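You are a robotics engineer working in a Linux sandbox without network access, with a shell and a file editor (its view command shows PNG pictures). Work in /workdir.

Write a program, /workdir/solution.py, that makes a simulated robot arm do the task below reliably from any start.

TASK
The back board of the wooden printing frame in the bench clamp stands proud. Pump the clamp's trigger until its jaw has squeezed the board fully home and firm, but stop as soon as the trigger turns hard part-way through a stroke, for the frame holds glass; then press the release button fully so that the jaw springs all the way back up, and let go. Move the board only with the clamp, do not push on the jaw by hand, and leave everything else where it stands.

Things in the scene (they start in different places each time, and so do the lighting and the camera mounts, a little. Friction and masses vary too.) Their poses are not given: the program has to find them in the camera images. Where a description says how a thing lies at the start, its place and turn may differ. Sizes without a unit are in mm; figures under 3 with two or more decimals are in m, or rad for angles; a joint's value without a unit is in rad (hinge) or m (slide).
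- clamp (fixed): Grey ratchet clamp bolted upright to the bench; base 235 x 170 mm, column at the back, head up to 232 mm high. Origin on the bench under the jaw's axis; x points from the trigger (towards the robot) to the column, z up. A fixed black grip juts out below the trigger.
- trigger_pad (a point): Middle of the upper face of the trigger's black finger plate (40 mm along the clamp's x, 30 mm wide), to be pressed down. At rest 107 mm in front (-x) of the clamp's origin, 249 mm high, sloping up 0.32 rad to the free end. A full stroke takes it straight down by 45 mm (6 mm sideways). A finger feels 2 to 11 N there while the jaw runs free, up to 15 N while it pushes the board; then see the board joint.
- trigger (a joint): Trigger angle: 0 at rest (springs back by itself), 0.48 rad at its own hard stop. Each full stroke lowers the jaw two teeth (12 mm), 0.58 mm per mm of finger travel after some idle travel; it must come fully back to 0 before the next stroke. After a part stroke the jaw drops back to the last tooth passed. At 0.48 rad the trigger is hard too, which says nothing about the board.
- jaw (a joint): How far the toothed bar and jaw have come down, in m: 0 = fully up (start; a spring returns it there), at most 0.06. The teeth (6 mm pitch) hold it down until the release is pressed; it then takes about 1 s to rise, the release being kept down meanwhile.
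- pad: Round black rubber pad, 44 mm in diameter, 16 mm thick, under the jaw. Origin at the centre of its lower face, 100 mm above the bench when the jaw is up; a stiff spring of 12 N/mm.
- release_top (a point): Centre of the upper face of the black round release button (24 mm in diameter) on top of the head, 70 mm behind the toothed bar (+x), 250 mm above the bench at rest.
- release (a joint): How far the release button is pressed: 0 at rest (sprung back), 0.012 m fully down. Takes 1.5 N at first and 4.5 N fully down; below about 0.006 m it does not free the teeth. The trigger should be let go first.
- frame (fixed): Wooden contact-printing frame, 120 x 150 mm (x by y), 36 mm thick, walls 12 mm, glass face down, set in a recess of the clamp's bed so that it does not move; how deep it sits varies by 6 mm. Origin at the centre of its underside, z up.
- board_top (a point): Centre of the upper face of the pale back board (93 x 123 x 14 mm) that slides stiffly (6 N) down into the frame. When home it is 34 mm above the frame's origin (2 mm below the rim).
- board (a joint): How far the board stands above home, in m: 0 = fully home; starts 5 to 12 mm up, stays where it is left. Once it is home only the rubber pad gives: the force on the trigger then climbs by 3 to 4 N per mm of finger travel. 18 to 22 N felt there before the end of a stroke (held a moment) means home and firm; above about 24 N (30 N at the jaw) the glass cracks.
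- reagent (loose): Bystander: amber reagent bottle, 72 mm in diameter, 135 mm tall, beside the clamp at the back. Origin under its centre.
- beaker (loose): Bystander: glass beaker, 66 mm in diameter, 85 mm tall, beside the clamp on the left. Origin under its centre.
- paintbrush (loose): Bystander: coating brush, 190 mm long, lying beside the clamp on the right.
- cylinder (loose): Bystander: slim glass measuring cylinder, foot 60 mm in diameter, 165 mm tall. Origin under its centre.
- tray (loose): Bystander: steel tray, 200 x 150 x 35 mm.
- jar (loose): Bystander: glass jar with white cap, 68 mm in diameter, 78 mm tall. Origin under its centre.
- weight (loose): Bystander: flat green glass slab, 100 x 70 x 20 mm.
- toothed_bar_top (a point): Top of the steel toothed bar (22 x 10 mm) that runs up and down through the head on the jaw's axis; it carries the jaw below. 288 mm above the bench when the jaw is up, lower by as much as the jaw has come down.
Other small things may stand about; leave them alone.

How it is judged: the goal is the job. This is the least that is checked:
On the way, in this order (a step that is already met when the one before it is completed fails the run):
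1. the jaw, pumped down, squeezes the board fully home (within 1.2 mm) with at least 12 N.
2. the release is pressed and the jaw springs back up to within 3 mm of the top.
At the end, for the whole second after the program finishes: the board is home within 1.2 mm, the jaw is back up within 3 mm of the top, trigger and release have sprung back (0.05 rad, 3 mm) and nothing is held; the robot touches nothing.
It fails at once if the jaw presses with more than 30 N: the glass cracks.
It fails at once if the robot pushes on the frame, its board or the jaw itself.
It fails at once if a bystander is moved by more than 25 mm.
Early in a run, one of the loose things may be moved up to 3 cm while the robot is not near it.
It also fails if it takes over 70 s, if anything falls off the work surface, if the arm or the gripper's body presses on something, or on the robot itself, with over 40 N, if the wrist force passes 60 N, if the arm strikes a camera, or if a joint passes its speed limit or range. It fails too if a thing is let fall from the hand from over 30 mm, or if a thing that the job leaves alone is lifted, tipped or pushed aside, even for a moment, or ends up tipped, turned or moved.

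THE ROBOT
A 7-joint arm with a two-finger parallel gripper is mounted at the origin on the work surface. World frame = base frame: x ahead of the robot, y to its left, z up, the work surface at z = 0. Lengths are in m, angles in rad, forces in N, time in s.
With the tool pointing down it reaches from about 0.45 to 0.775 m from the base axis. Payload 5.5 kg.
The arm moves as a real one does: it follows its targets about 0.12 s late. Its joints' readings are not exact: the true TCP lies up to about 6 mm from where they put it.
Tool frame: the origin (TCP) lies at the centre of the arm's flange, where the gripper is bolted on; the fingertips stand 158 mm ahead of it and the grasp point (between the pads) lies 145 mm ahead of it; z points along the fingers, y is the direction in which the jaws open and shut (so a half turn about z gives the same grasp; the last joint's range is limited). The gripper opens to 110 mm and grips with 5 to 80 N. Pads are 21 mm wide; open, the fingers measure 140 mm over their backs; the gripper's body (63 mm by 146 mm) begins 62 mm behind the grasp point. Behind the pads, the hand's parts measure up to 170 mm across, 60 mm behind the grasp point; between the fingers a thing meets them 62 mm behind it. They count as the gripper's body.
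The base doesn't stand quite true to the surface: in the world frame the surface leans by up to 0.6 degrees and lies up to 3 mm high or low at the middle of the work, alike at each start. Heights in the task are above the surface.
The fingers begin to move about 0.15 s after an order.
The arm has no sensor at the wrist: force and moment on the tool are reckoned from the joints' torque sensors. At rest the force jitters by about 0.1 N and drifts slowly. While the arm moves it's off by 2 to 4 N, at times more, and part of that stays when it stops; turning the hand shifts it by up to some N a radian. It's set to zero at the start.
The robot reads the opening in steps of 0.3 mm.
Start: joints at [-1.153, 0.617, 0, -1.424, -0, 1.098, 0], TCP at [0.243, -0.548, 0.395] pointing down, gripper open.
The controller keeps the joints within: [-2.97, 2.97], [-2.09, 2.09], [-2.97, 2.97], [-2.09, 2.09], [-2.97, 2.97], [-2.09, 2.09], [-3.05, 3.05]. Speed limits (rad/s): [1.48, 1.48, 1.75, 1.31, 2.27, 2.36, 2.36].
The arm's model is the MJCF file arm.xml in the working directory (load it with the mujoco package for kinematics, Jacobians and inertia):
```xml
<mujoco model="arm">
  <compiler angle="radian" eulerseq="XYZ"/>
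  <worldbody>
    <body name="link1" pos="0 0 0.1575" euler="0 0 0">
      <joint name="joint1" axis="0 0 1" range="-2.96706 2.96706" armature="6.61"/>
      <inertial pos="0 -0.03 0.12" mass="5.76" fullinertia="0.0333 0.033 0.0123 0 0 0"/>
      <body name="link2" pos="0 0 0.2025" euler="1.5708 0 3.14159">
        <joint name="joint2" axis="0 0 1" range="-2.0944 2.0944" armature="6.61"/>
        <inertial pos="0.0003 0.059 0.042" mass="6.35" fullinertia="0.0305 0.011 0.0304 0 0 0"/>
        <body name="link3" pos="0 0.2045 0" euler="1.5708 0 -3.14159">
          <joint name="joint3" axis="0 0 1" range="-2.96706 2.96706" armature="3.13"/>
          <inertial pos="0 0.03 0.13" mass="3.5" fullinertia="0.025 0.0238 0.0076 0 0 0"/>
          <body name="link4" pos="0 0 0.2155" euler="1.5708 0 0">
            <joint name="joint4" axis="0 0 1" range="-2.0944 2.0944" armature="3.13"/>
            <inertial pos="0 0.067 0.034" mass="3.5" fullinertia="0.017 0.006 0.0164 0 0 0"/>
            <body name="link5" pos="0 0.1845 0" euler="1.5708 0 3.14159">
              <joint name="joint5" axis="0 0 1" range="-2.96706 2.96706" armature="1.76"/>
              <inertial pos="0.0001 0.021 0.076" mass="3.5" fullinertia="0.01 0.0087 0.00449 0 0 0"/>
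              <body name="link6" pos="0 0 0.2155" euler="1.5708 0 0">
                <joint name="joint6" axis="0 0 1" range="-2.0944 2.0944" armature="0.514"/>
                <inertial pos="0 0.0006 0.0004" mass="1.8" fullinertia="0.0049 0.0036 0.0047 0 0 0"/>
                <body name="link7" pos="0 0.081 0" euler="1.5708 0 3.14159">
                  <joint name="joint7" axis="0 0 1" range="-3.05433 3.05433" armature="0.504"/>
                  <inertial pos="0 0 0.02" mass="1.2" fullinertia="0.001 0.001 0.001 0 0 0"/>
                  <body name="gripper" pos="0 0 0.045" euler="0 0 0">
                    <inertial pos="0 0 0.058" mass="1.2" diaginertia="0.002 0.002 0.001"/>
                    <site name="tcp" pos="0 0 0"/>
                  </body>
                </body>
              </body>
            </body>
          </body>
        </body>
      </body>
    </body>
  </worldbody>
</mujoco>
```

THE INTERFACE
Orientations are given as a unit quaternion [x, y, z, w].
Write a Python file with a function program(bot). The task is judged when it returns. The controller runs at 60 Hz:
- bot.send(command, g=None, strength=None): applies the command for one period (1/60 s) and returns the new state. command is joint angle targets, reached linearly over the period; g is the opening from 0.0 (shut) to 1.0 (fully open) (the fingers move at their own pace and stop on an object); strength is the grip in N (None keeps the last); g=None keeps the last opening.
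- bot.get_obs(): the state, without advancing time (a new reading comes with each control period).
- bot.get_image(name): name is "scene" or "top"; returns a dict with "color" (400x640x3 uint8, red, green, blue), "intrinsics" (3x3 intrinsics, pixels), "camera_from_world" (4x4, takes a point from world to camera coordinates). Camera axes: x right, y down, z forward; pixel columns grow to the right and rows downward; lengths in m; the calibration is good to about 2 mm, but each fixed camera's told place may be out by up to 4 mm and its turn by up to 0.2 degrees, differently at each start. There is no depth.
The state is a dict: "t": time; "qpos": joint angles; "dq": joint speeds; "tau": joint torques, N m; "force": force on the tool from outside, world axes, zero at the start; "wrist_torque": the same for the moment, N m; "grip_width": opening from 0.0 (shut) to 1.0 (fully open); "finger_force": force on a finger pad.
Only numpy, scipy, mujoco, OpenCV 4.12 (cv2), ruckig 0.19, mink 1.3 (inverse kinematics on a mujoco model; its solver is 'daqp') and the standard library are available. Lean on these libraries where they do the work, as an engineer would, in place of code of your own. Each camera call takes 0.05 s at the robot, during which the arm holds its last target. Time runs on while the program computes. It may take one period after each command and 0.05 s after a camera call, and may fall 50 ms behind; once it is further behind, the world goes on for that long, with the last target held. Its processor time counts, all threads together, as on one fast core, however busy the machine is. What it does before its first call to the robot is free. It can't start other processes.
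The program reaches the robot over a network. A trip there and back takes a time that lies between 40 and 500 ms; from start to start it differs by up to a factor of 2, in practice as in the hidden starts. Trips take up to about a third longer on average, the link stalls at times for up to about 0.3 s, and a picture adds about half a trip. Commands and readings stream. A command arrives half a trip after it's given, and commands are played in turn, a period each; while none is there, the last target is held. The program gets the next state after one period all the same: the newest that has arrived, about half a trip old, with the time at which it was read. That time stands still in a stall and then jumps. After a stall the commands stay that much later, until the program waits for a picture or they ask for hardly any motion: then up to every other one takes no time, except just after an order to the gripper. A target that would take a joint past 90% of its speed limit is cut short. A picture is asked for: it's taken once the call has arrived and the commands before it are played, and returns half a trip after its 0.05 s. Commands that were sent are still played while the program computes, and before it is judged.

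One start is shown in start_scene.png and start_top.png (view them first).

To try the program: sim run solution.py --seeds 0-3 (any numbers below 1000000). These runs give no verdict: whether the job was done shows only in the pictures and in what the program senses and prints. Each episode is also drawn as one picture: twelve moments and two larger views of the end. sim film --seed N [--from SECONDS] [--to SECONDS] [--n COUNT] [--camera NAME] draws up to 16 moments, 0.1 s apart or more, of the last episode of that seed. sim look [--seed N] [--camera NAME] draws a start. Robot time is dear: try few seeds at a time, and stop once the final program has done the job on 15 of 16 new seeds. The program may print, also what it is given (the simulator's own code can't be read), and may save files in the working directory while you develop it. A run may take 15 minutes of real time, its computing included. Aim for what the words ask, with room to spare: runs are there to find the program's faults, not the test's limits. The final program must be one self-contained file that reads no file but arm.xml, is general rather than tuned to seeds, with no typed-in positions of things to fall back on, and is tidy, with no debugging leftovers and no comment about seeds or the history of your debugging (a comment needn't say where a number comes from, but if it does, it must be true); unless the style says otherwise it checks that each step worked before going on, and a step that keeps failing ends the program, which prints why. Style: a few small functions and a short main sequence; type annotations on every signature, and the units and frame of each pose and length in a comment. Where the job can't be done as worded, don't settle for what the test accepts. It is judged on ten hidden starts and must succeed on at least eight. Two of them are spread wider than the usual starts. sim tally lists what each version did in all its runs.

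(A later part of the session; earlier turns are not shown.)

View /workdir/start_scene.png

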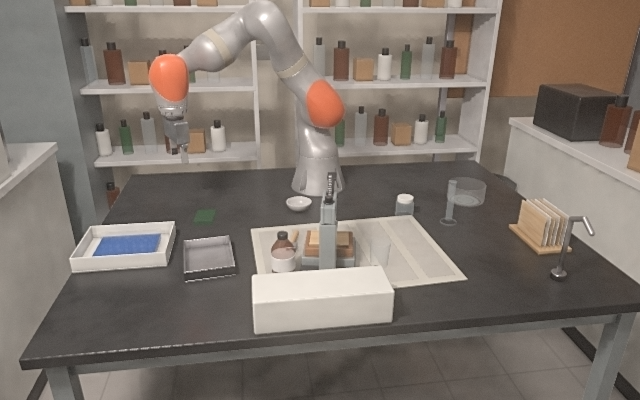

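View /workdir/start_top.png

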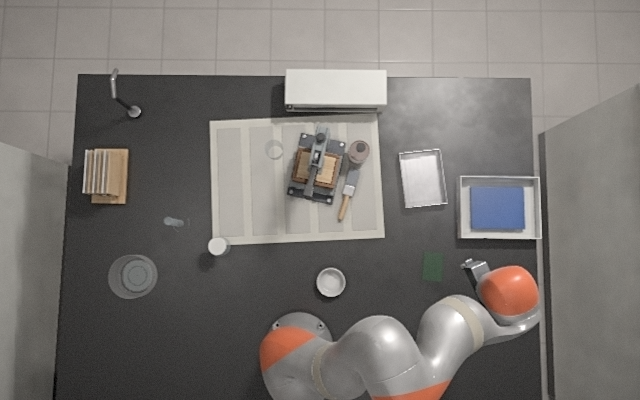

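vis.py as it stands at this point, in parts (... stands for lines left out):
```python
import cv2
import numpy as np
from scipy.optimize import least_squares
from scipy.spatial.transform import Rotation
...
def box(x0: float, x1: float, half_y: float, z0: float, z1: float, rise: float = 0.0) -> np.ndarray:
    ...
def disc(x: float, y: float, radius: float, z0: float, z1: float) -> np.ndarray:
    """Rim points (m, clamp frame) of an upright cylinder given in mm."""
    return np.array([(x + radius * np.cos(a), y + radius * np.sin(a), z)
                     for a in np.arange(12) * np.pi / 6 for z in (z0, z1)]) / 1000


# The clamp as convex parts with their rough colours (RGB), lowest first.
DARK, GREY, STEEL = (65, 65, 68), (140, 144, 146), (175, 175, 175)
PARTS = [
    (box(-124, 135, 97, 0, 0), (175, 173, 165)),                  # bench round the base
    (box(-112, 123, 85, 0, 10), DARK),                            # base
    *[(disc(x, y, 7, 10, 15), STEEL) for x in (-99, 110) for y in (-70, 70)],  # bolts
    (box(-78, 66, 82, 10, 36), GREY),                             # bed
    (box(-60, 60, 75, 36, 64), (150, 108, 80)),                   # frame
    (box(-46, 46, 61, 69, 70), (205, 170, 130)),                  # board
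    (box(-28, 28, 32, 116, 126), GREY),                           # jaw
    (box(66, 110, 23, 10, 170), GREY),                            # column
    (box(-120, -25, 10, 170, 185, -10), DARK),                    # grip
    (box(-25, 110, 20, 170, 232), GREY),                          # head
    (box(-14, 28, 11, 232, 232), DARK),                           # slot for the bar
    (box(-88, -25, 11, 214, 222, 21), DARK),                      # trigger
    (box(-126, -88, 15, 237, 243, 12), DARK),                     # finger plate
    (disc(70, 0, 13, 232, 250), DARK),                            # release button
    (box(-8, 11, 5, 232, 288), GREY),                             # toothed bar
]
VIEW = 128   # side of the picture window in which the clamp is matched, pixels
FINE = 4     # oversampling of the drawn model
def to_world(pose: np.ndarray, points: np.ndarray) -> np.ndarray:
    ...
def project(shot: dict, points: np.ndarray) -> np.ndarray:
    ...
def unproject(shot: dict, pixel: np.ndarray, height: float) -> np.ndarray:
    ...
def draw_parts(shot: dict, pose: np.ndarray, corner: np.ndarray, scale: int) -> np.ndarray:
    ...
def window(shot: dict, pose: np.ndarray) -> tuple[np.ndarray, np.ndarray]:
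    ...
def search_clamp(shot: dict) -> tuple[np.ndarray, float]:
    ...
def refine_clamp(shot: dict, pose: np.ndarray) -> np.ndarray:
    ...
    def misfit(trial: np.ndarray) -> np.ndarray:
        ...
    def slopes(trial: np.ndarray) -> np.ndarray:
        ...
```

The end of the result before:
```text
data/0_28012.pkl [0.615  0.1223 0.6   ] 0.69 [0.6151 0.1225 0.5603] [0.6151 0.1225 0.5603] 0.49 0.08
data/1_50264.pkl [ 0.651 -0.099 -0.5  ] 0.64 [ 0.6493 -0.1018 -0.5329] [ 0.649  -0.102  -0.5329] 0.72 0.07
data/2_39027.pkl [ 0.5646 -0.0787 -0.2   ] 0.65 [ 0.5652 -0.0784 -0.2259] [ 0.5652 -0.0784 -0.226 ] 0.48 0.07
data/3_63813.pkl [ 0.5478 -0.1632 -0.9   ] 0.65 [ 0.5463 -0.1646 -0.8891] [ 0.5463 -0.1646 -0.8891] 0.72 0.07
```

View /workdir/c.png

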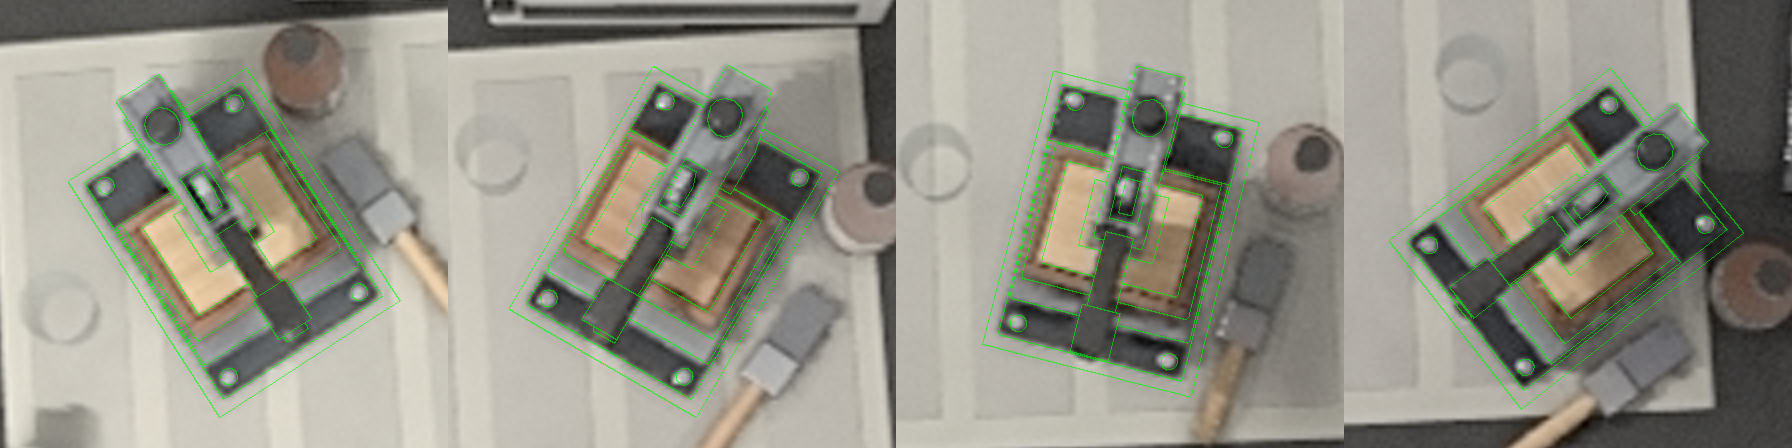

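```bash
cd /workdir; sed -i 's/box(-28, 28, 32, 116, 126)/box(-32, 32, 23, 116, 126)/' vis.py; mkdir -p logs
cat > mot.py <<'E'
import mink, mujoco, pickle, os, time
from ruckig import InputParameter, Ruckig, Trajectory
DT=1/60
TIP=np.array([0.0105,0,0.158])
class Arm:
    def __init__(self,bot):
        self.bot=bot
        self.model=mujoco.MjModel.from_xml_path("arm.xml")
        self.data=mujoco.MjData(self.model)
        self.config=mink.Configuration(self.model)
        self.task=mink.FrameTask("tcp","site",1.0,0.5)
        self.posture=mink.PostureTask(self.model,[0,0,0.01,0,0,0,0])
        self.posture.set_target(np.zeros(7))
        self.limits=[mink.ConfigurationLimit(self.model,min_distance_from_limits=0.03)]
        self.obs=bot.get_obs(); self.q=np.array(self.obs["qpos"]); self.log=[]; self.tag=""; self.cmd=np.zeros(3); self.tip=np.array([0,0,.158])
    def solve(self,p,R,n=2):
        self.config.update(self.q)
        self.task.set_target(mink.SE3.from_rotation_and_translation(mink.SO3.from_matrix(R),p-R@self.tip))
        for _ in range(n):
            v=mink.solve_ik(self.config,[self.task,self.posture],1.0,"daqp",1e-6,limits=self.limits)
            self.config.integrate_inplace(v,min(1,0.2/max(1e-9,abs(v).max())))
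        self.cmd=p
        return self.config.q.copy()
    def fk(self,q):
        self.data.qpos[:]=q; mujoco.mj_kinematics(self.model,self.data)
        return self.data.site_xpos[0]+self.data.site_xmat[0].reshape(3,3)@self.tip
    def send(self,q):
        self.q=q; self.obs=self.bot.send(q,0.0,40)
        self.log.append(dict(self.obs,tag=self.tag,cmd=self.fk(q),p=self.fk(self.obs["qpos"])))
    def wait(self,s):
        for _ in range(int(s/DT)): self.send(self.q)
def profile(a,b,v,acc):
    n=len(a);i=InputParameter(n);i.current_position=list(a);i.target_position=list(b);i.max_velocity=[v]*n;i.max_acceleration=[acc]*n;i.max_jerk=[acc*10]*n
    T=Trajectory(n);Ruckig(n).calculate(i,T)
    return [np.array(T.at_time(min(t,T.duration))[0]) for t in np.arange(DT,T.duration+DT,DT)]
def line(arm,p,R,v=.15):
    a=arm.fk(arm.q);L=np.linalg.norm(p-a)
    for s in profile([0],[L],v,.6): arm.send(arm.solve(a+(p-a)*s[0]/L,R))
E
cat > ex.py <<'E'
def program(bot):
    arm=Arm(bot);shot=bot.get_image("top")
    pose=refine_clamp(shot,search_clamp(shot)[0]);print(pose)
    R=Rotation.from_euler("ZY",[pose[2],np.pi+0.33]).as_matrix()
    arm.tip=np.array([-0.0095,0,.158])
    def arc(d):
        z=.249-d; return to_world(pose,np.array([-.018-np.sqrt(.0955**2-(min(z,.249)-.2142)**2),0,z]))
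    q=arm.solve(arc(-.11),R,60);print(q,R)
    for x in profile(arm.q,q,.9,2.0): arm.send(x)
    line(arm,arc(-.015),R);arm.wait(1)
    pics=[bot.get_image("scene"),bot.get_image("top")]
    for k,v in enumerate((.012,.012,.03,.008)):
        arm.tag=f"down{k}";d=-.015;f0=arm.obs["force"][2]
        while True:
            dm=.249-arm.fk(arm.obs["qpos"])[2];f=arm.obs["force"][2]-f0
            if f>(19 if k else 22) or d>.06:break
            vv=v if (d<.033 and k<3) or d<.02 else .004
            d+=vv*DT
            arm.send(arm.solve(arc(d),R))
        print(k,d,dm,f,arm.obs["t"])
        arm.tag=f"hold{k}";arm.wait(.8)
        arm.tag=f"up{k}"
        for s in profile([d],[-.015],.1,.6): arm.send(arm.solve(arc(s[0]),R))
        arm.wait(.7)
    pickle.dump((pose,arm.log,pics),open(f"logs/{len(os.listdir('logs')):03d}.pkl","wb"))
E
cat vis.py mot.py ex.py > e1.py; sim run e1.py --seeds 1
cat > plot.py <<'E'
import pickle,sys,glob,cv2,numpy as np
try: import matplotlib; print("mpl")
except Exception: pass
def panel(series,xr,yr,xs,ys,W=900,H=450):
    im=np.full((H,W,3),255,np.uint8)
    X=lambda x:((np.asarray(x)-xr[0])/(xr[1]-xr[0])*W).astype(int);Y=lambda y:(H-(np.asarray(y)-yr[0])/(yr[1]-yr[0])*H).astype(int)
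    for x in np.arange(xr[0],xr[1],xs): cv2.line(im,(int(X(x)),0),(int(X(x)),H),(220,)*3);cv2.putText(im,f"{x:g}",(int(X(x)),H-3),0,.4,(0,0,0))
    for y in np.arange(yr[0],yr[1],ys): cv2.line(im,(0,int(Y(y))),(W,int(Y(y))),(220,)*3);cv2.putText(im,f"{y:g}",(2,int(Y(y))),0,.4,(0,0,0))
    C=[(200,0,0),(0,150,0),(0,0,220),(200,0,200),(0,160,200),(0,0,0),(160,160,0),(120,120,120)]
    for i,(x,y) in enumerate(series): cv2.polylines(im,[np.stack([X(x),Y(y)],1).astype(np.int32)],False,C[i%8],1,cv2.LINE_AA)
    return im
if __name__=="__main__":
    pose,L,pics=pickle.load(open(sorted(glob.glob("logs/*"))[-1],"rb"))
    g=lambda k:np.array([l[k] for l in L]);t=g("t");F=g("force");d=249-1000*g("p")[:,2];dc=249-1000*g("cmd")[:,2];tag=g("tag")
    a=panel([(t,F[:,i]) for i in range(3)]+[(t,d/2),(t,dc/2)],(0,45),(-10,40),5,5,1800)
    S=[(d[m],F[m,2]) for k in range(6) for m in [np.isin(tag,[f"down{k}",f"hold{k}",f"up{k}"])] if m.any()]
    cv2.imwrite("c.png",np.vstack([a,panel(S,(-20,60),(-6,36),5,2,1800,800)]))
E
python plot.py
```

View /workdir/c.png

```text
seed 1: ran (36.13 s, 0.62 s of it while the program computed)
  peaks (forces smoothed over 0.04 s; joint_speed as a share of its limit): {'wrist_N': 35.96, 'joint_speed': 0.61}
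  printed:
    [0.61528935 0.12257379 0.56635008]
    [ 1.82373888e-01  5.38446010e-01  5.25144851e-19 -1.25882252e+00
     -1.22086736e-01  1.65122965e+00 -3.74949893e-01] [[-0.798332   -0.53655559 -0.27344856]
     [-0.50760431  0.84386497 -0.1738671 ]
     [ 0.32404303  0.         -0.94604234]]
    0 0.04579999999999985 0.044225552859412876 22.900831361878346 12.4333
    1 0.045666666666666515 0.04401663803018166 19.561062787909435 21.9417
    2 0.033200000000000035 0.02698063011826332 20.0052324223416 25.9833
    3 0.019933333333333227 0.017205130833900212 19.23259630582172 32.6
seed 1 drawn, picture: /workdir/pics/film_5_1.png
1 run
```

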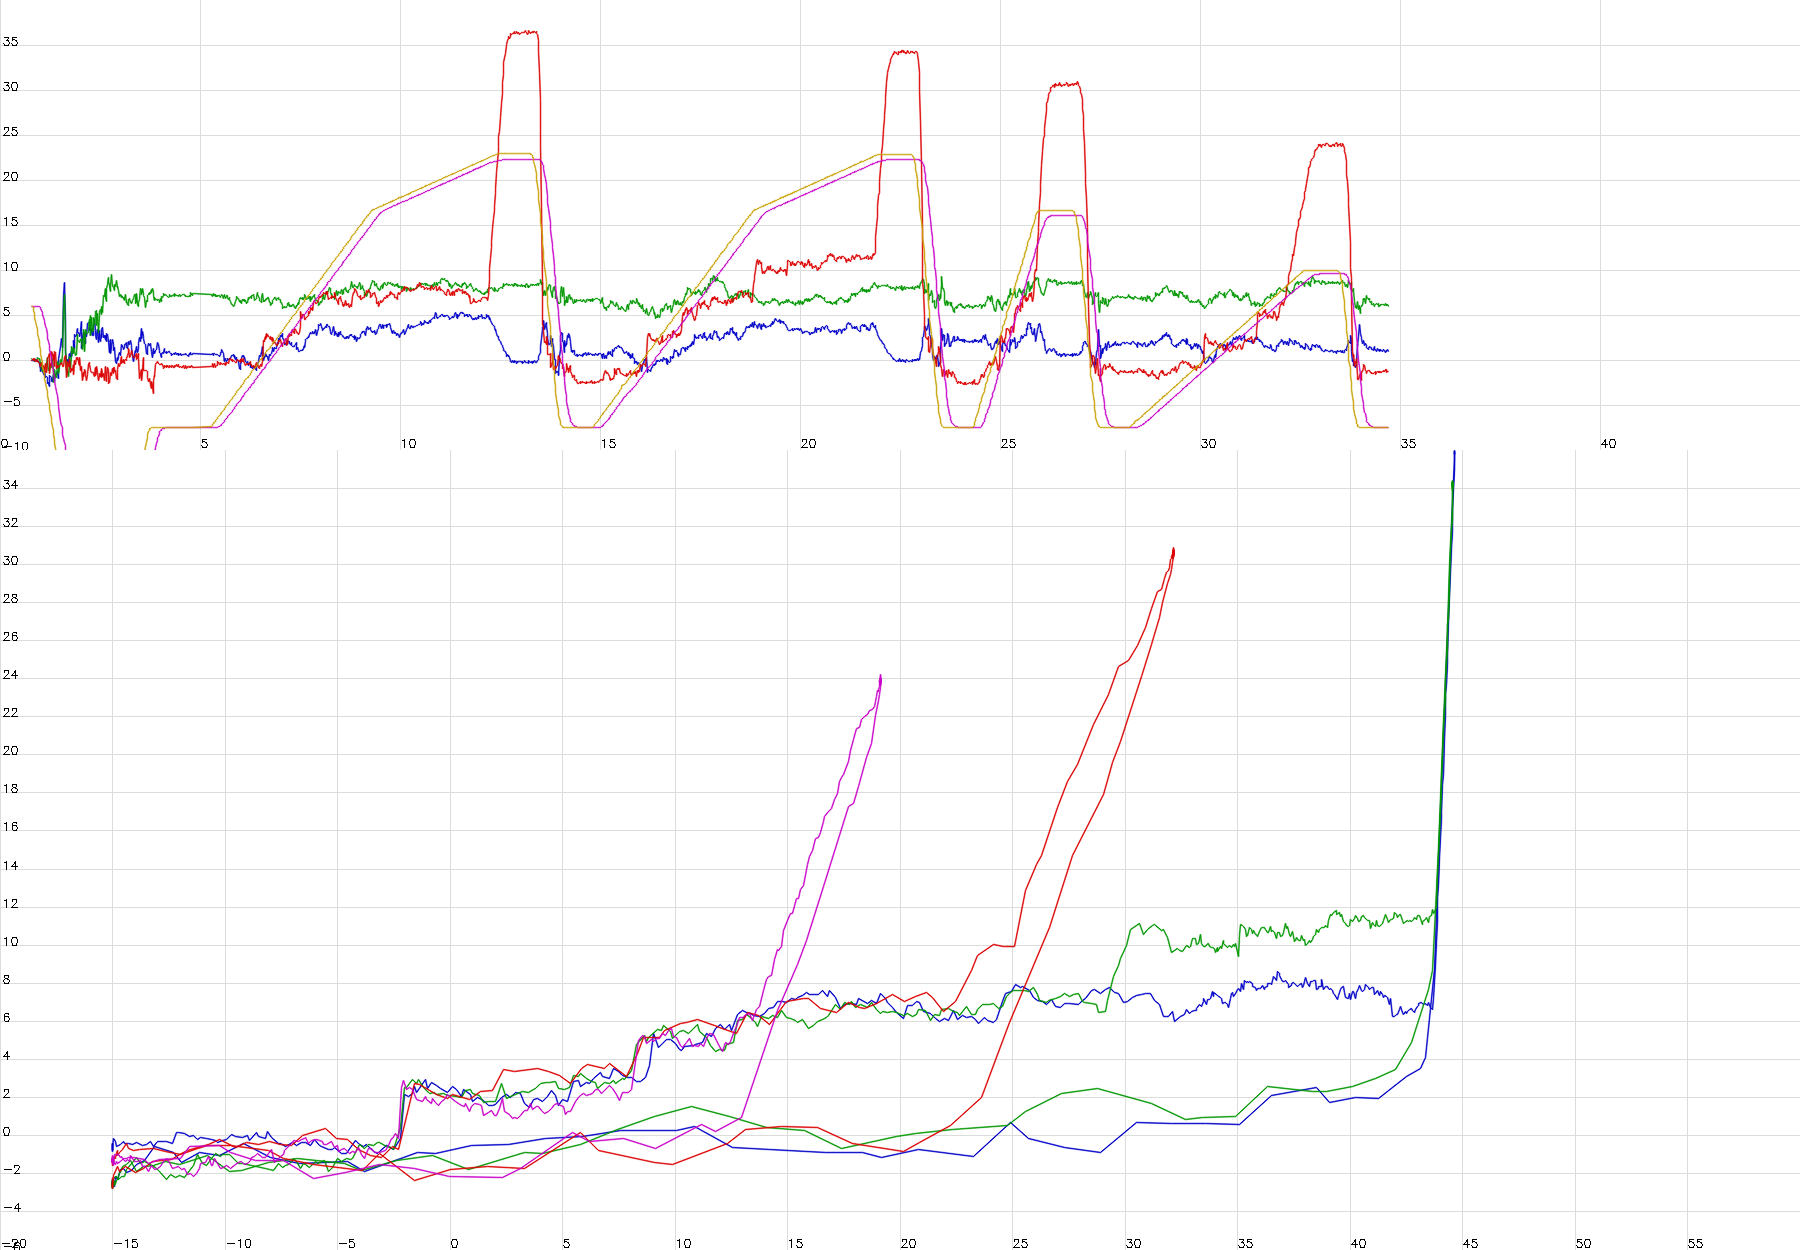

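View /workdir/pics/film_5_1.png

```bash
cd /workdir; python -c "
import pickle,cv2,numpy as np
pose,L,p=pickle.load(open('logs/000.pkl','rb'))
cv2.imwrite('c2.png',np.hstack([cv2.resize(p[0]['color'][60:280,280:460,::-1],None,fx=4.5,fy=4.5,interpolation=2),cv2.resize(p[1]['color'][80:300,170:350,::-1],None,fx=4.5,fy=4.5,interpolation=2)]))
t=np.array([l['t'] for l in L]);print(np.unique(np.round(np.diff(t)*60),return_counts=True))"
```

View /workdir/c2.png

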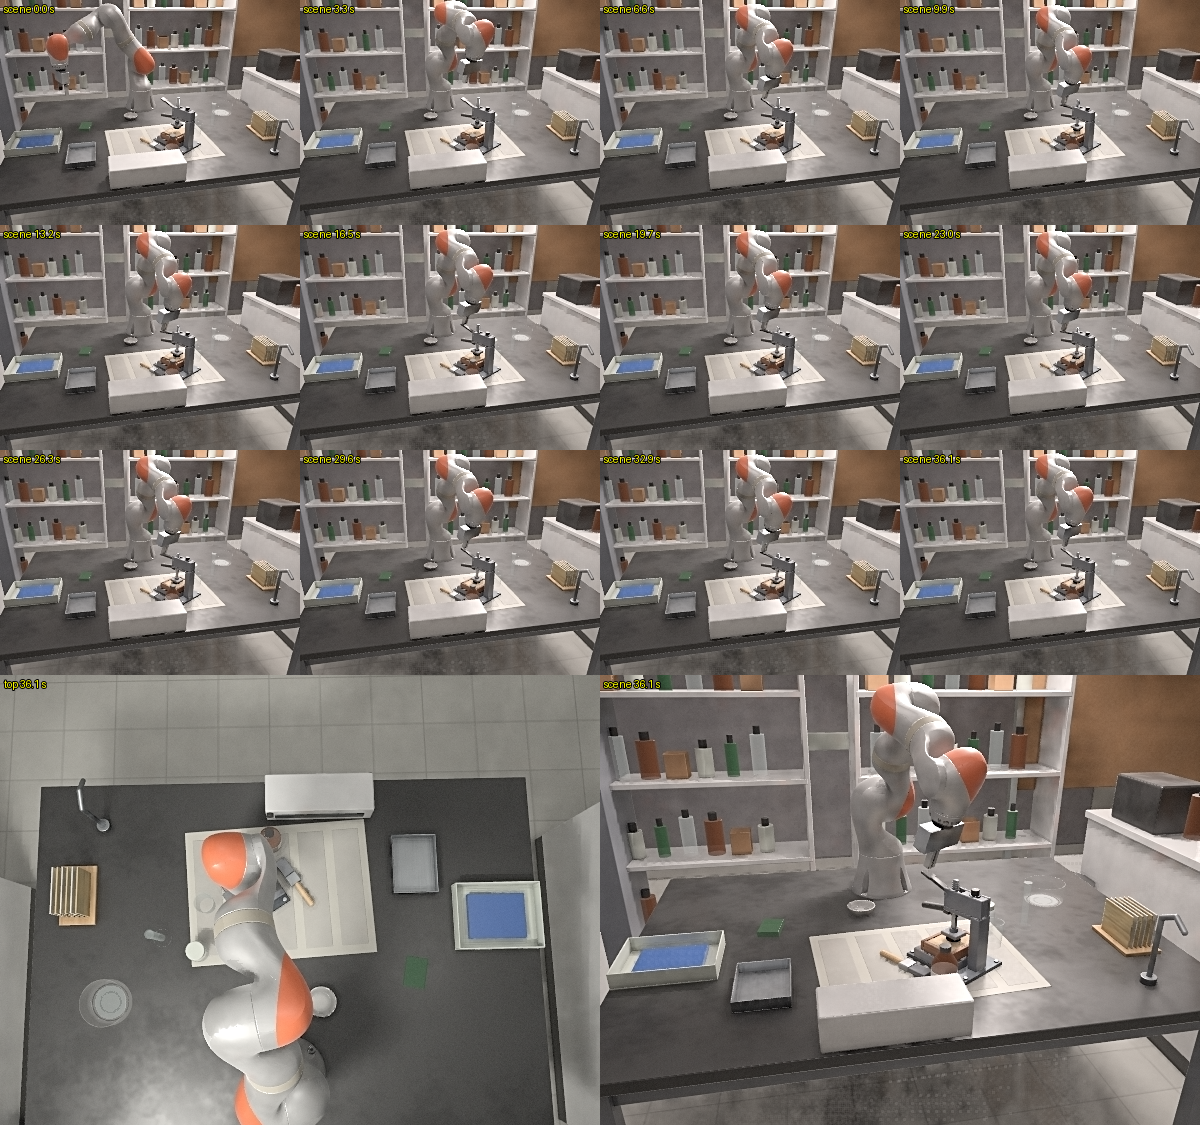

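```text
(array([ 0.,  1.,  2.,  3.,  4.,  5., 28.]), array([ 275, 1529,  201,    1,    1,    1,    1]))
```

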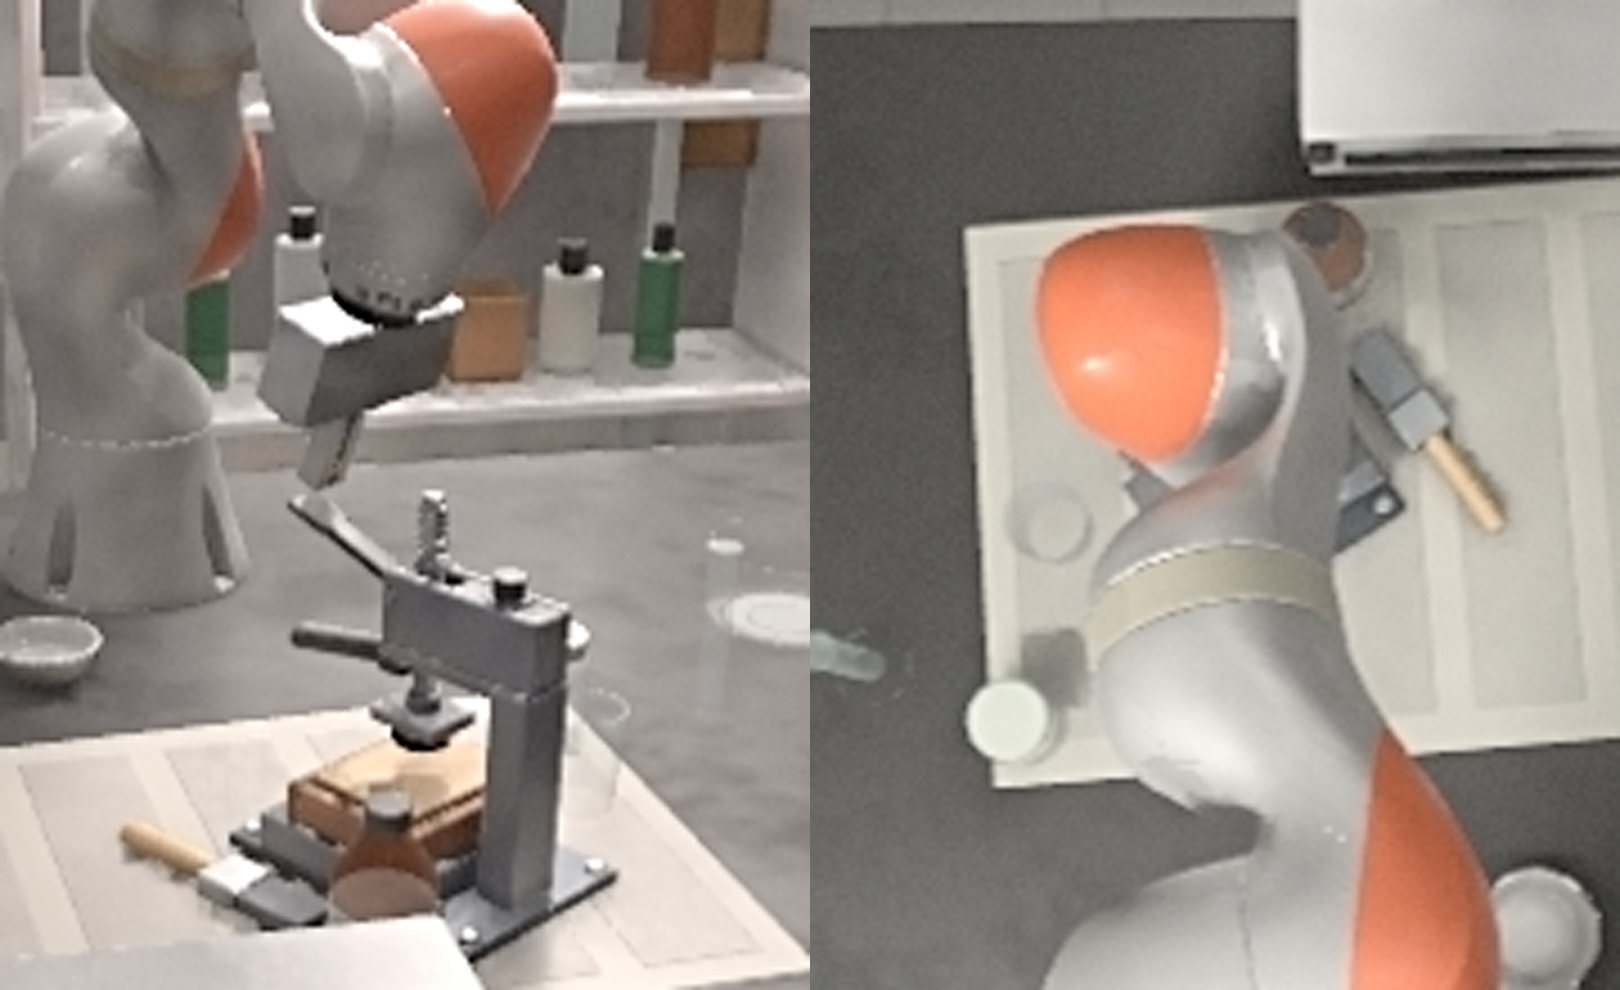

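```bash
cd /workdir; python - <<'E'
v=open("vis.py").read()
v=v[v.index("# ------"):]
head='''"""Pump the bench clamp until the frame's board is home and firm, then release the jaw.

The clamp is found by fitting a model of it to the top picture. Trigger and button are pressed with
the fingertips, by feel. Units are m, rad, N and s unless a comment says otherwise. The clamp frame
has its origin on the bench under the jaw, x towards the column and z up.
"""
from collections.abc import Callable
from dataclasses import dataclass
from typing import Any

import cv2
import mink
import mujoco
import numpy as np
from ruckig import InputParameter, Ruckig, Trajectory
from scipy.optimize import least_squares
from scipy.spatial.transform import Rotation

DT = 1 / 60
OPENING = 0.06           # share of the full opening: a narrow gap widens the pressing face
FINGERTIP = 0.158        # m along the tool's z
FINGER_HALF = 0.0095     # m along the tool's x, from the fingertip's middle to its edge
CLEAR_HEIGHT = 0.325     # m above the bench: fingertips pass over the toothed bar
TRIGGER_PAD = np.array([-0.107, 0.0, 0.249])   # m, clamp frame, at rest
PIVOT = np.array([-0.018, 0.0, 0.214])         # m, clamp frame: the trigger's hinge
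BUTTON = np.array([0.070, 0.0, 0.250])         # m, clamp frame, at rest
STROKE = 0.045           # m that the trigger pad sinks in a full stroke
LEAN = 0.33              # rad: with the hand leaning so, one fingertip edge bears all through a stroke
FIRM = 19.0              # N on the trigger pad at which to stop; it settles a little higher
FIRM_HELD = 18.0         # N on the trigger pad, held, that mean home and firm
PAD_STIFFNESS = 4000.0   # N/m felt on the trigger once the board is home, at most
STOP_STIFFNESS = 7000.0  # N/m assumed when feeling for a hard stop: keeps the touch light
CREEP = 0.0008           # m/s, slowest pressing speed
MAX_STROKES = 6


class StepFailed(Exception):
    """A step did not work, and the job cannot go on."""


'''
tail='''

def find_clamp(bot: Any) -> np.ndarray:
    """The clamp's world x, y (m) and yaw (rad)."""
    for _ in range(3):
        shot = bot.get_image("top")
        pose, score = search_clamp(shot)
        if score > 0.45:
            return refine_clamp(shot, pose)
    raise StepFailed(f"the clamp was not found in the top picture (best match {score:.2f})")


def bar_view(bot: Any, pose: np.ndarray) -> np.ndarray:
    """The patch of the scene picture that the top of the toothed bar fills when the jaw is up."""
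    shot = bot.get_image("scene")
    pixels = project(shot, to_world(pose, box(-16, 16, 12, 250, 298)))
    x, y, width, height = cv2.boundingRect(np.float32(pixels))
    return cv2.GaussianBlur(shot["color"].astype(np.float32), (0, 0), 0.7)[y:y + height, x:x + width]


# ---------------------------------------------------------------- moving the arm

def ramp(start: np.ndarray, end: np.ndarray, speed: float, acceleration: float) -> list[np.ndarray]:
    """A smooth rest-to-rest move, one point per period, in the units of its arguments."""
    count = len(start)
    move = InputParameter(count)
    move.current_position, move.target_position = list(start), list(end)
    move.max_velocity, move.max_acceleration = [speed] * count, [acceleration] * count
    move.max_jerk = [10 * acceleration] * count
    trajectory = Trajectory(count)
    Ruckig(count).calculate(move, trajectory)
    times = np.minimum(np.arange(DT, trajectory.duration + 2 * DT, DT), trajectory.duration)
    return [np.array(trajectory.at_time(t)[0]) for t in times]


class Arm:
    """The robot, steered by the middle of its fingertips (world frame, m)."""

    def __init__(self, bot: Any) -> None:
        spec = mujoco.MjSpec.from_file("arm.xml")
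        spec.body("gripper").add_site(name="tip", pos=[0, 0, FINGERTIP])
        spec.joint("joint4").range = [-2.09, -0.3]   # the elbow stays bent; the hand tilts instead
        model = spec.compile()
        self.solver, self.sensed = mink.Configuration(model), mink.Configuration(model)
        self.tip_task = mink.FrameTask("tip", "site", position_cost=1.0, orientation_cost=0.03)
        self.elbow_up = mink.PostureTask(model, cost=[0, 0, 0.01, 0, 0, 0, 0])
        self.elbow_up.set_target(np.zeros(7))
        self.limits = [mink.ConfigurationLimit(model, min_distance_from_limits=0.03)]
        self.bot = bot
        self.state = bot.get_obs()
        self.target = np.array(self.state["qpos"])

    def tip(self, joints: np.ndarray) -> np.ndarray:
        """Fingertip position (m, world) at the given joint angles."""
        self.sensed.update(joints)
        return self.sensed.get_transform_frame_to_world("tip", "site").translation()

    def solve(self, tip: np.ndarray, hand: np.ndarray, rounds: int = 2) -> np.ndarray:
        """Joint angles for a fingertip position (m, world) and hand rotation (world from tool)."""
        self.solver.update(self.target)
        self.tip_task.set_target(mink.SE3.from_rotation_and_translation(mink.SO3.from_matrix(hand), tip))
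        for _ in range(rounds):
            step = mink.solve_ik(self.solver, [self.tip_task, self.elbow_up], 1.0, "daqp", 1e-7, limits=self.limits)
            self.solver.integrate_inplace(step, 0.2 / max(0.2, np.abs(step).max()))
        return self.solver.q

    def send(self, joints: np.ndarray) -> None:
        """Command the joint angles for one period."""
        self.target = joints
        self.state = self.bot.send(joints, OPENING, 40.0)

    def hold(self, seconds: float) -> float:
        """Keep still; returns the upward force (N) read at the end."""
        forces = []
        for _ in range(round(seconds / DT)):
            self.send(self.target)
            forces.append(self.state["force"][2])
        return float(np.median(forces[-12:]))

    def settle(self) -> None:
        """Wait until the free arm has caught up with its target."""
        for _ in range(round(3.0 / DT)):
            self.send(self.target)
            if np.linalg.norm(self.tip(self.state["qpos"]) - self.tip(self.target)) < 0.0005:
                return
        raise StepFailed("the arm did not reach its target")

    def move_to(self, tip: np.ndarray, hand: np.ndarray) -> None:
        """Move in joint space to a fingertip position (m, world) and hand rotation (world from tool)."""
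        joints = self.solve(tip, hand, rounds=40)
        if np.linalg.norm(self.tip(joints) - tip) > 0.002:
            raise StepFailed("the clamp is out of reach")
        for point in ramp(self.target, joints, 0.9, 2.0):
            self.send(point)


# ---------------------------------------------------------------- pressing by feel

@dataclass
class Track:
    """A way down for the fingertips; depths (m) count down from the height `top` (m, world)."""
    top: float
    hand: np.ndarray                       # rotation, world from tool
    point: Callable[[float], np.ndarray]   # fingertip position (m, world) at a depth


def trigger_track(pose: np.ndarray) -> Track:
    """The arc on which the fingertips' lower edge follows the trigger pad; upright above it."""
    hand = Rotation.from_euler("ZY", [pose[2], np.pi + LEAN]).as_matrix()
    radius = np.linalg.norm(TRIGGER_PAD - PIVOT)

    def point(depth: float) -> np.ndarray:
        rise = TRIGGER_PAD[2] - max(depth, 0.0) - PIVOT[2]
        edge = np.array([PIVOT[0] - np.sqrt(radius ** 2 - rise ** 2), 0.0, TRIGGER_PAD[2] - depth])
        return to_world(pose, edge) + FINGER_HALF * hand[:, 0]

    return Track(point(0.0)[2], hand, point)


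def button_track(pose: np.ndarray, shift: np.ndarray) -> Track:
    """Straight down on to the release button, aimed off by `shift` (m, clamp frame)."""
    hand = Rotation.from_euler("ZY", [pose[2], np.pi]).as_matrix()
    top = to_world(pose, BUTTON + shift)
    return Track(top[2], hand, lambda depth: top - [0.0, 0.0, depth])


def slide(arm: Arm, track: Track, depth: float, speed: float = 0.12) -> None:
    """Move along the track to `depth` (m) at `speed` (m/s), without feeling."""
    start = track.top - arm.tip(arm.target)[2]
    for (point,) in ramp(np.array([start]), np.array([depth]), speed, 0.6):
        arm.send(arm.solve(track.point(point), track.hand))


def press(arm: Arm, track: Track, end: float, stop_force: float, stiffness: float, speed: float = 0.02) -> np.ndarray:
    """Go down until the depth `end` (m) or the upward force reading `stop_force` (N) is reached.

    Readings come late, so the command leads the last depth read by no more than a spring of
    `stiffness` (N/m) could give before it bears `stop_force`; beyond that it only creeps.
    Returns the rows of depth (m) and force (N) read on the way.
    """
    command = track.top - arm.tip(arm.target)[2]
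    rows, last_time = [], None
    for _ in range(round(20.0 / DT)):
        if arm.state["t"] != last_time:
            last_time = arm.state["t"]
            rows.append((track.top - arm.tip(arm.state["qpos"])[2], arm.state["force"][2]))
            slowest = CREEP * DT
        else:
            slowest = 0.0
        depth, force = np.median(rows[-3:], axis=0)
        if force >= stop_force or (command >= end and depth > end - 0.0012):
            return np.array(rows)
        allowed = depth + (stop_force - force) / stiffness
        command = min(end, command + np.clip(allowed - command, slowest, speed * DT))
        arm.send(arm.solve(track.point(command), track.hand))
    raise StepFailed("a press did not come to an end")


def approach(arm: Arm, track: Track, end: float) -> float:
    """Come down through free air to the depth `end` (m); returns the force reading (N) that means no load."""
    slide(arm, track, end - 0.012)
    arm.settle()
    rows = press(arm, track, end, arm.state["force"][2] + 10.0, 1000.0, speed=0.015)
    return float(np.median(rows[len(rows) // 3:, 1]))


def first_touch(rows: np.ndarray, zero: float) -> float:
    """The depth (m) at which the force in `rows` steps up from its no-load reading `zero` (N)."""
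    depths = np.arange(rows[0, 0] - 0.003, rows[-1, 0], 0.0001)
    load = np.interp(depths, np.maximum.accumulate(rows[:, 0]), rows[:, 1]) - zero
    means = np.convolve(load, np.ones(20) / 20, "valid")
    before, after = means[:-20], means[20:]
    best = np.argmax(after - before - 0.7 * np.maximum(before, 0.0))
    return float(depths[best + 20])


# ---------------------------------------------------------------- the job

def first_stroke(arm: Arm, track: Track) -> tuple[float, float]:
    """A full stroke, too early to squeeze the board; returns the trigger's rest and stop depths (m)."""
    zero = approach(arm, track, -0.013)
    rest = first_touch(press(arm, track, 0.026, zero + FIRM, 1200.0), zero)
    press(arm, track, min(rest, 0.004) + 0.036, zero + FIRM, 2000.0)
    stop, force = press(arm, track, 0.062, zero + FIRM, STOP_STIFFNESS)[-1]
    if force - zero < FIRM - 2.0:
        raise StepFailed("the fingers did not feel the trigger's hard stop")
    if abs(stop - rest - STROKE) > 0.012:
        raise StepFailed(f"the trigger's stroke measured {1000 * (stop - rest):.0f} mm")
    return rest, stop


def squeeze_stroke(arm: Arm, track: Track, rest: float, stop: float) -> float | None:
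    """One more stroke between the depths `rest` and `stop` (m), ending just short of the hard stop.

    Returns the force held on the trigger pad (N) if it turned hard on the way, otherwise None.
    """
    leverage = np.clip((stop - rest) / STROKE, 0.9, 1.1)   # the fingers' lever arm over the pad's
    end = stop - 0.001
    zero = approach(arm, track, rest - 0.002)
    stop_force = zero + FIRM / leverage
    # The last stroke has already had the jaw as low as the first part of this one takes it.
    press(arm, track, rest + 0.4 * (stop - rest), stop_force, 1200.0, speed=0.03)
    for _ in range(5):
        depth, force = press(arm, track, end, stop_force, PAD_STIFFNESS)[-1]
        if depth > end - 0.0012 and (force - zero) * leverage < 15.0:
            return None
        held = (arm.hold(0.7) - zero) * leverage
        if held >= FIRM_HELD:
            return held
        if depth > end - 0.0012:
            return None
    raise StepFailed("the force on the trigger would not hold")


def pump(arm: Arm, track: Track) -> tuple[float, float]:
    """Pump until the board is home and firm; returns the trigger's rest and stop depths (m)."""
    rest, stop = first_stroke(arm, track)
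    for stroke in range(2, MAX_STROKES + 1):
        held = squeeze_stroke(arm, track, rest, stop)
        if held is not None:
            print(f"board home and firm: {held:.1f} N on the trigger in stroke {stroke}")
            return rest, stop
    raise StepFailed(f"the trigger did not turn hard in {MAX_STROKES} strokes")


def press_release(arm: Arm, track: Track) -> None:
    """Push the release button down to its stop, keep it there while the jaw rises, and lift off."""
    clear = track.top - CLEAR_HEIGHT
    arm.move_to(track.point(clear), track.hand)
    zero = approach(arm, track, -0.006)
    press(arm, track, 0.005, zero + 12.0, 2000.0)
    for _ in range(3):
        press(arm, track, 0.021, zero + 12.0, STOP_STIFFNESS)
        if arm.hold(0.7) - zero > 9.0:
            break
    arm.hold(1.5)
    slide(arm, track, clear)


def look_at_bar(arm: Arm, track: Track, pose: np.ndarray) -> np.ndarray:
    """The view of the toothed bar, always with the hand in the same place high over the trigger."""
    arm.move_to(track.point(track.top - CLEAR_HEIGHT - 0.02), track.hand)
    arm.settle()
    return bar_view(arm.bot, pose)


def release(arm: Arm, track: Track, pose: np.ndarray, shift: np.ndarray, bar_up: np.ndarray) -> None:
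    """Release the jaw, until the bar looks as in `bar_up`; `shift` (m, clamp frame) corrects the aim."""
    slide(arm, track, track.top - CLEAR_HEIGHT)
    bar_down = look_at_bar(arm, track, pose)
    for aside in (0.0, 0.01, -0.01):   # m along the clamp's y
        press_release(arm, button_track(pose, shift + [0.0, aside, 0.0]))
        bar_now = look_at_bar(arm, track, pose)
        if np.linalg.norm(bar_now - bar_up) < 0.5 * np.linalg.norm(bar_down - bar_up):
            print("jaw back up")
            return
    raise StepFailed("the jaw was not seen to spring back up")


def program(bot: Any) -> None:
    """Do the job, or print why it could not be done."""
    cv2.setNumThreads(1)
    arm = Arm(bot)
    try:
        pose = find_clamp(bot)
        track = trigger_track(pose)
        bar_up = look_at_bar(arm, track, pose)
        rest, stop = pump(arm, track)
        # A long stroke means the fingers met the trigger too far out; the stop shows the true height.
        along = np.clip((stop - rest) / STROKE - 1.0, -0.1, 0.1) * np.linalg.norm(TRIGGER_PAD - PIVOT)
        release(arm, track, pose, np.array([along, 0.0, STROKE - stop]), bar_up)
    except StepFailed as reason:
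        print(f"stopped: {reason}")
        tip = arm.tip(arm.target)
        hand = arm.sensed.get_transform_frame_to_world("tip", "site").rotation().as_matrix()
        slide(arm, Track(CLEAR_HEIGHT, hand, lambda depth: np.array([*tip[:2], CLEAR_HEIGHT - depth])), 0.0)
'''
open("solution.py","w").write(head+v+tail)
E
cat > harness.py <<'E'


import pickle as _pk, os as _os
_LOG=[];_EV=[];_PICS=[];_TAG=[""]
def _wrap(name,show=lambda r:r):
    f=globals()[name]
    def g(*a,**k):
        i=len(_LOG);r=f(*a,**k);_EV.append((name,i,len(_LOG),r,[x for x in a if isinstance(x,(float,np.floating))],next((x.top for x in a if isinstance(x,Track)),None)));return r
    globals()[name]=g
for _n in "find_clamp search_clamp bar_view press approach first_stroke squeeze_stroke press_release".split(): _wrap(_n)
_prog=program
class _B:
    def __init__(s,b): s.b=b
    def get_obs(s): return s.b.get_obs()
    def get_image(s,n): r=s.b.get_image(n);_PICS.append(r);return r
    def send(s,q,g=None,strength=None): o=s.b.send(q,g,strength);_LOG.append((np.array(q),o));return o
def program(bot):
    try: _prog(_B(bot))
    finally:
        n=f"runs/{int(abs(_PICS[0]['camera_from_world'][0,3])*1e7)}.pkl";_pk.dump((_LOG,_EV,_PICS),open(n,"wb"))
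        e=lambda k:[x[3] for x in _EV if x[0]==k]
        print(n,np.round(e("find_clamp"),3),"score",round(e("search_clamp")[0][1],2),"rest/stop",np.round(np.array(e("first_stroke"))*1000,1),"zeros",np.round(e("approach"),1))
        b=e("bar_view");print("bar",[round(float(np.sqrt(np.mean((x-b[0])**2))),1) for x in b[1:]])
E
cat > pl.py <<'E'
import sys,glob,os,pickle,mujoco
from plot import *
m=mujoco.MjModel.from_xml_path("arm.xml");D=mujoco.MjData(m)
def fk(q):
    D.qpos[:]=q;mujoco.mj_kinematics(m,D);return D.site_xpos[0]+D.site_xmat[0].reshape(3,3)[:,2]*.158
def load(f):
    L,E,P=pickle.load(open(f,"rb"))
    return np.array([fk(o["qpos"])[2] for _,o in L]),np.array([o["force"][2] for _,o in L]),np.array([o["t"] for _,o in L]),np.array([fk(q)[2] for q,_ in L]),E,P
if __name__=="__main__":
  out=[]
  for f in sorted(glob.glob("runs/*"),key=os.path.getmtime)[-int(sys.argv[1]):]:
    z,F,t,zc,E,P=load(f);S=[]
    for n,i,j,r,a,top in E:
        if n in("first_stroke","squeeze_stroke","press_release"):
            ap=[e for e in E if e[0]=="approach" and e[1]>=i]
            if not ap: continue
            ap=ap[0];i=[e for e in E if e[0]=="press" and e[1]>=i][0][1];j=i+np.argmin(z[i:j+30])+25
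            S.append(((top-z[i:j])*1000,F[i:j]-ap[3]))
    im=panel(S,(-25,55),(-4,32),5,4,900,380);cv2.putText(im,f,(50,20),0,.6,(0,0,0));out.append(im)
  if len(out)%2: out.append(out[0]*0)
  cv2.imwrite("c.png",np.vstack([np.hstack(out[i:i+2]) for i in range(0,len(out),2)]))
E
mkdir -p runs; cat solution.py harness.py > dev.py; sim run dev.py --seeds 0-3; python pl.py 4
```

View /workdir/c.png

```text
seed 0: ran (39.11 s, 0.66 s of it while the program computed)
  peaks (forces smoothed over 0.04 s; joint_speed as a share of its limit): {'wrist_N': 24.83, 'joint_speed': 0.62}
  printed:
    board home and firm: 19.6 N on the trigger in stroke 3
    jaw back up
    runs/502643.pkl [[ 0.649 -0.102 -0.533]] score 0.64 rest/stop [[-2.2 43.9]] zeros [ 1.3  0.6  1.2 -0.2]
    bar [13.1, 0.9]
seed 1: ran (37.39 s, 0.62 s of it while the program computed)
  peaks (forces smoothed over 0.04 s; joint_speed as a share of its limit): {'wrist_N': 27.36, 'joint_speed': 0.61}
  printed:
    board home and firm: 19.9 N on the trigger in stroke 3
    jaw back up
    runs/280121.pkl [[0.615 0.123 0.566]] score 0.69 rest/stop [[-2.1 44.2]] zeros [ 0.4 -0.3 -0.6  0.4]
    bar [27.2, 1.1]
seed 2: ran (39.24 s, 0.92 s of it while the program computed)
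  peaks (forces smoothed over 0.04 s; joint_speed as a share of its limit): {'wrist_N': 34.99, 'joint_speed': 0.61}
  printed:
    board home and firm: 19.7 N on the trigger in stroke 3
    jaw back up
    runs/638134.pkl [[ 0.547 -0.165 -0.892]] score 0.66 rest/stop [[-2.1 43.2]] zeros [ 1.1 -0.4 -0.1  1. ]
    bar [44.5, 1.2]
seed 3: ran (42.03 s, 0.63 s of it while the program computed)
  peaks (forces smoothed over 0.04 s; joint_speed as a share of its limit): {'wrist_N': 32.84, 'joint_speed': 0.61}
  printed:
    board home and firm: 19.4 N on the trigger in stroke 3
    jaw back up
    runs/390277.pkl [[ 0.565 -0.079 -0.229]] score 0.65 rest/stop [[-3.2 43.9]] zeros [-0.6 -1.8 -0.2 -0.7]
    bar [9.2, 0.7]
seed 0 drawn, picture: /workdir/pics/film_9_0.png
seed 1 drawn, picture: /workdir/pics/film_9_1.png
seed 2 drawn, picture: /workdir/pics/film_9_2.png
seed 3 drawn, picture: /workdir/pics/film_9_3.png
4 run
```

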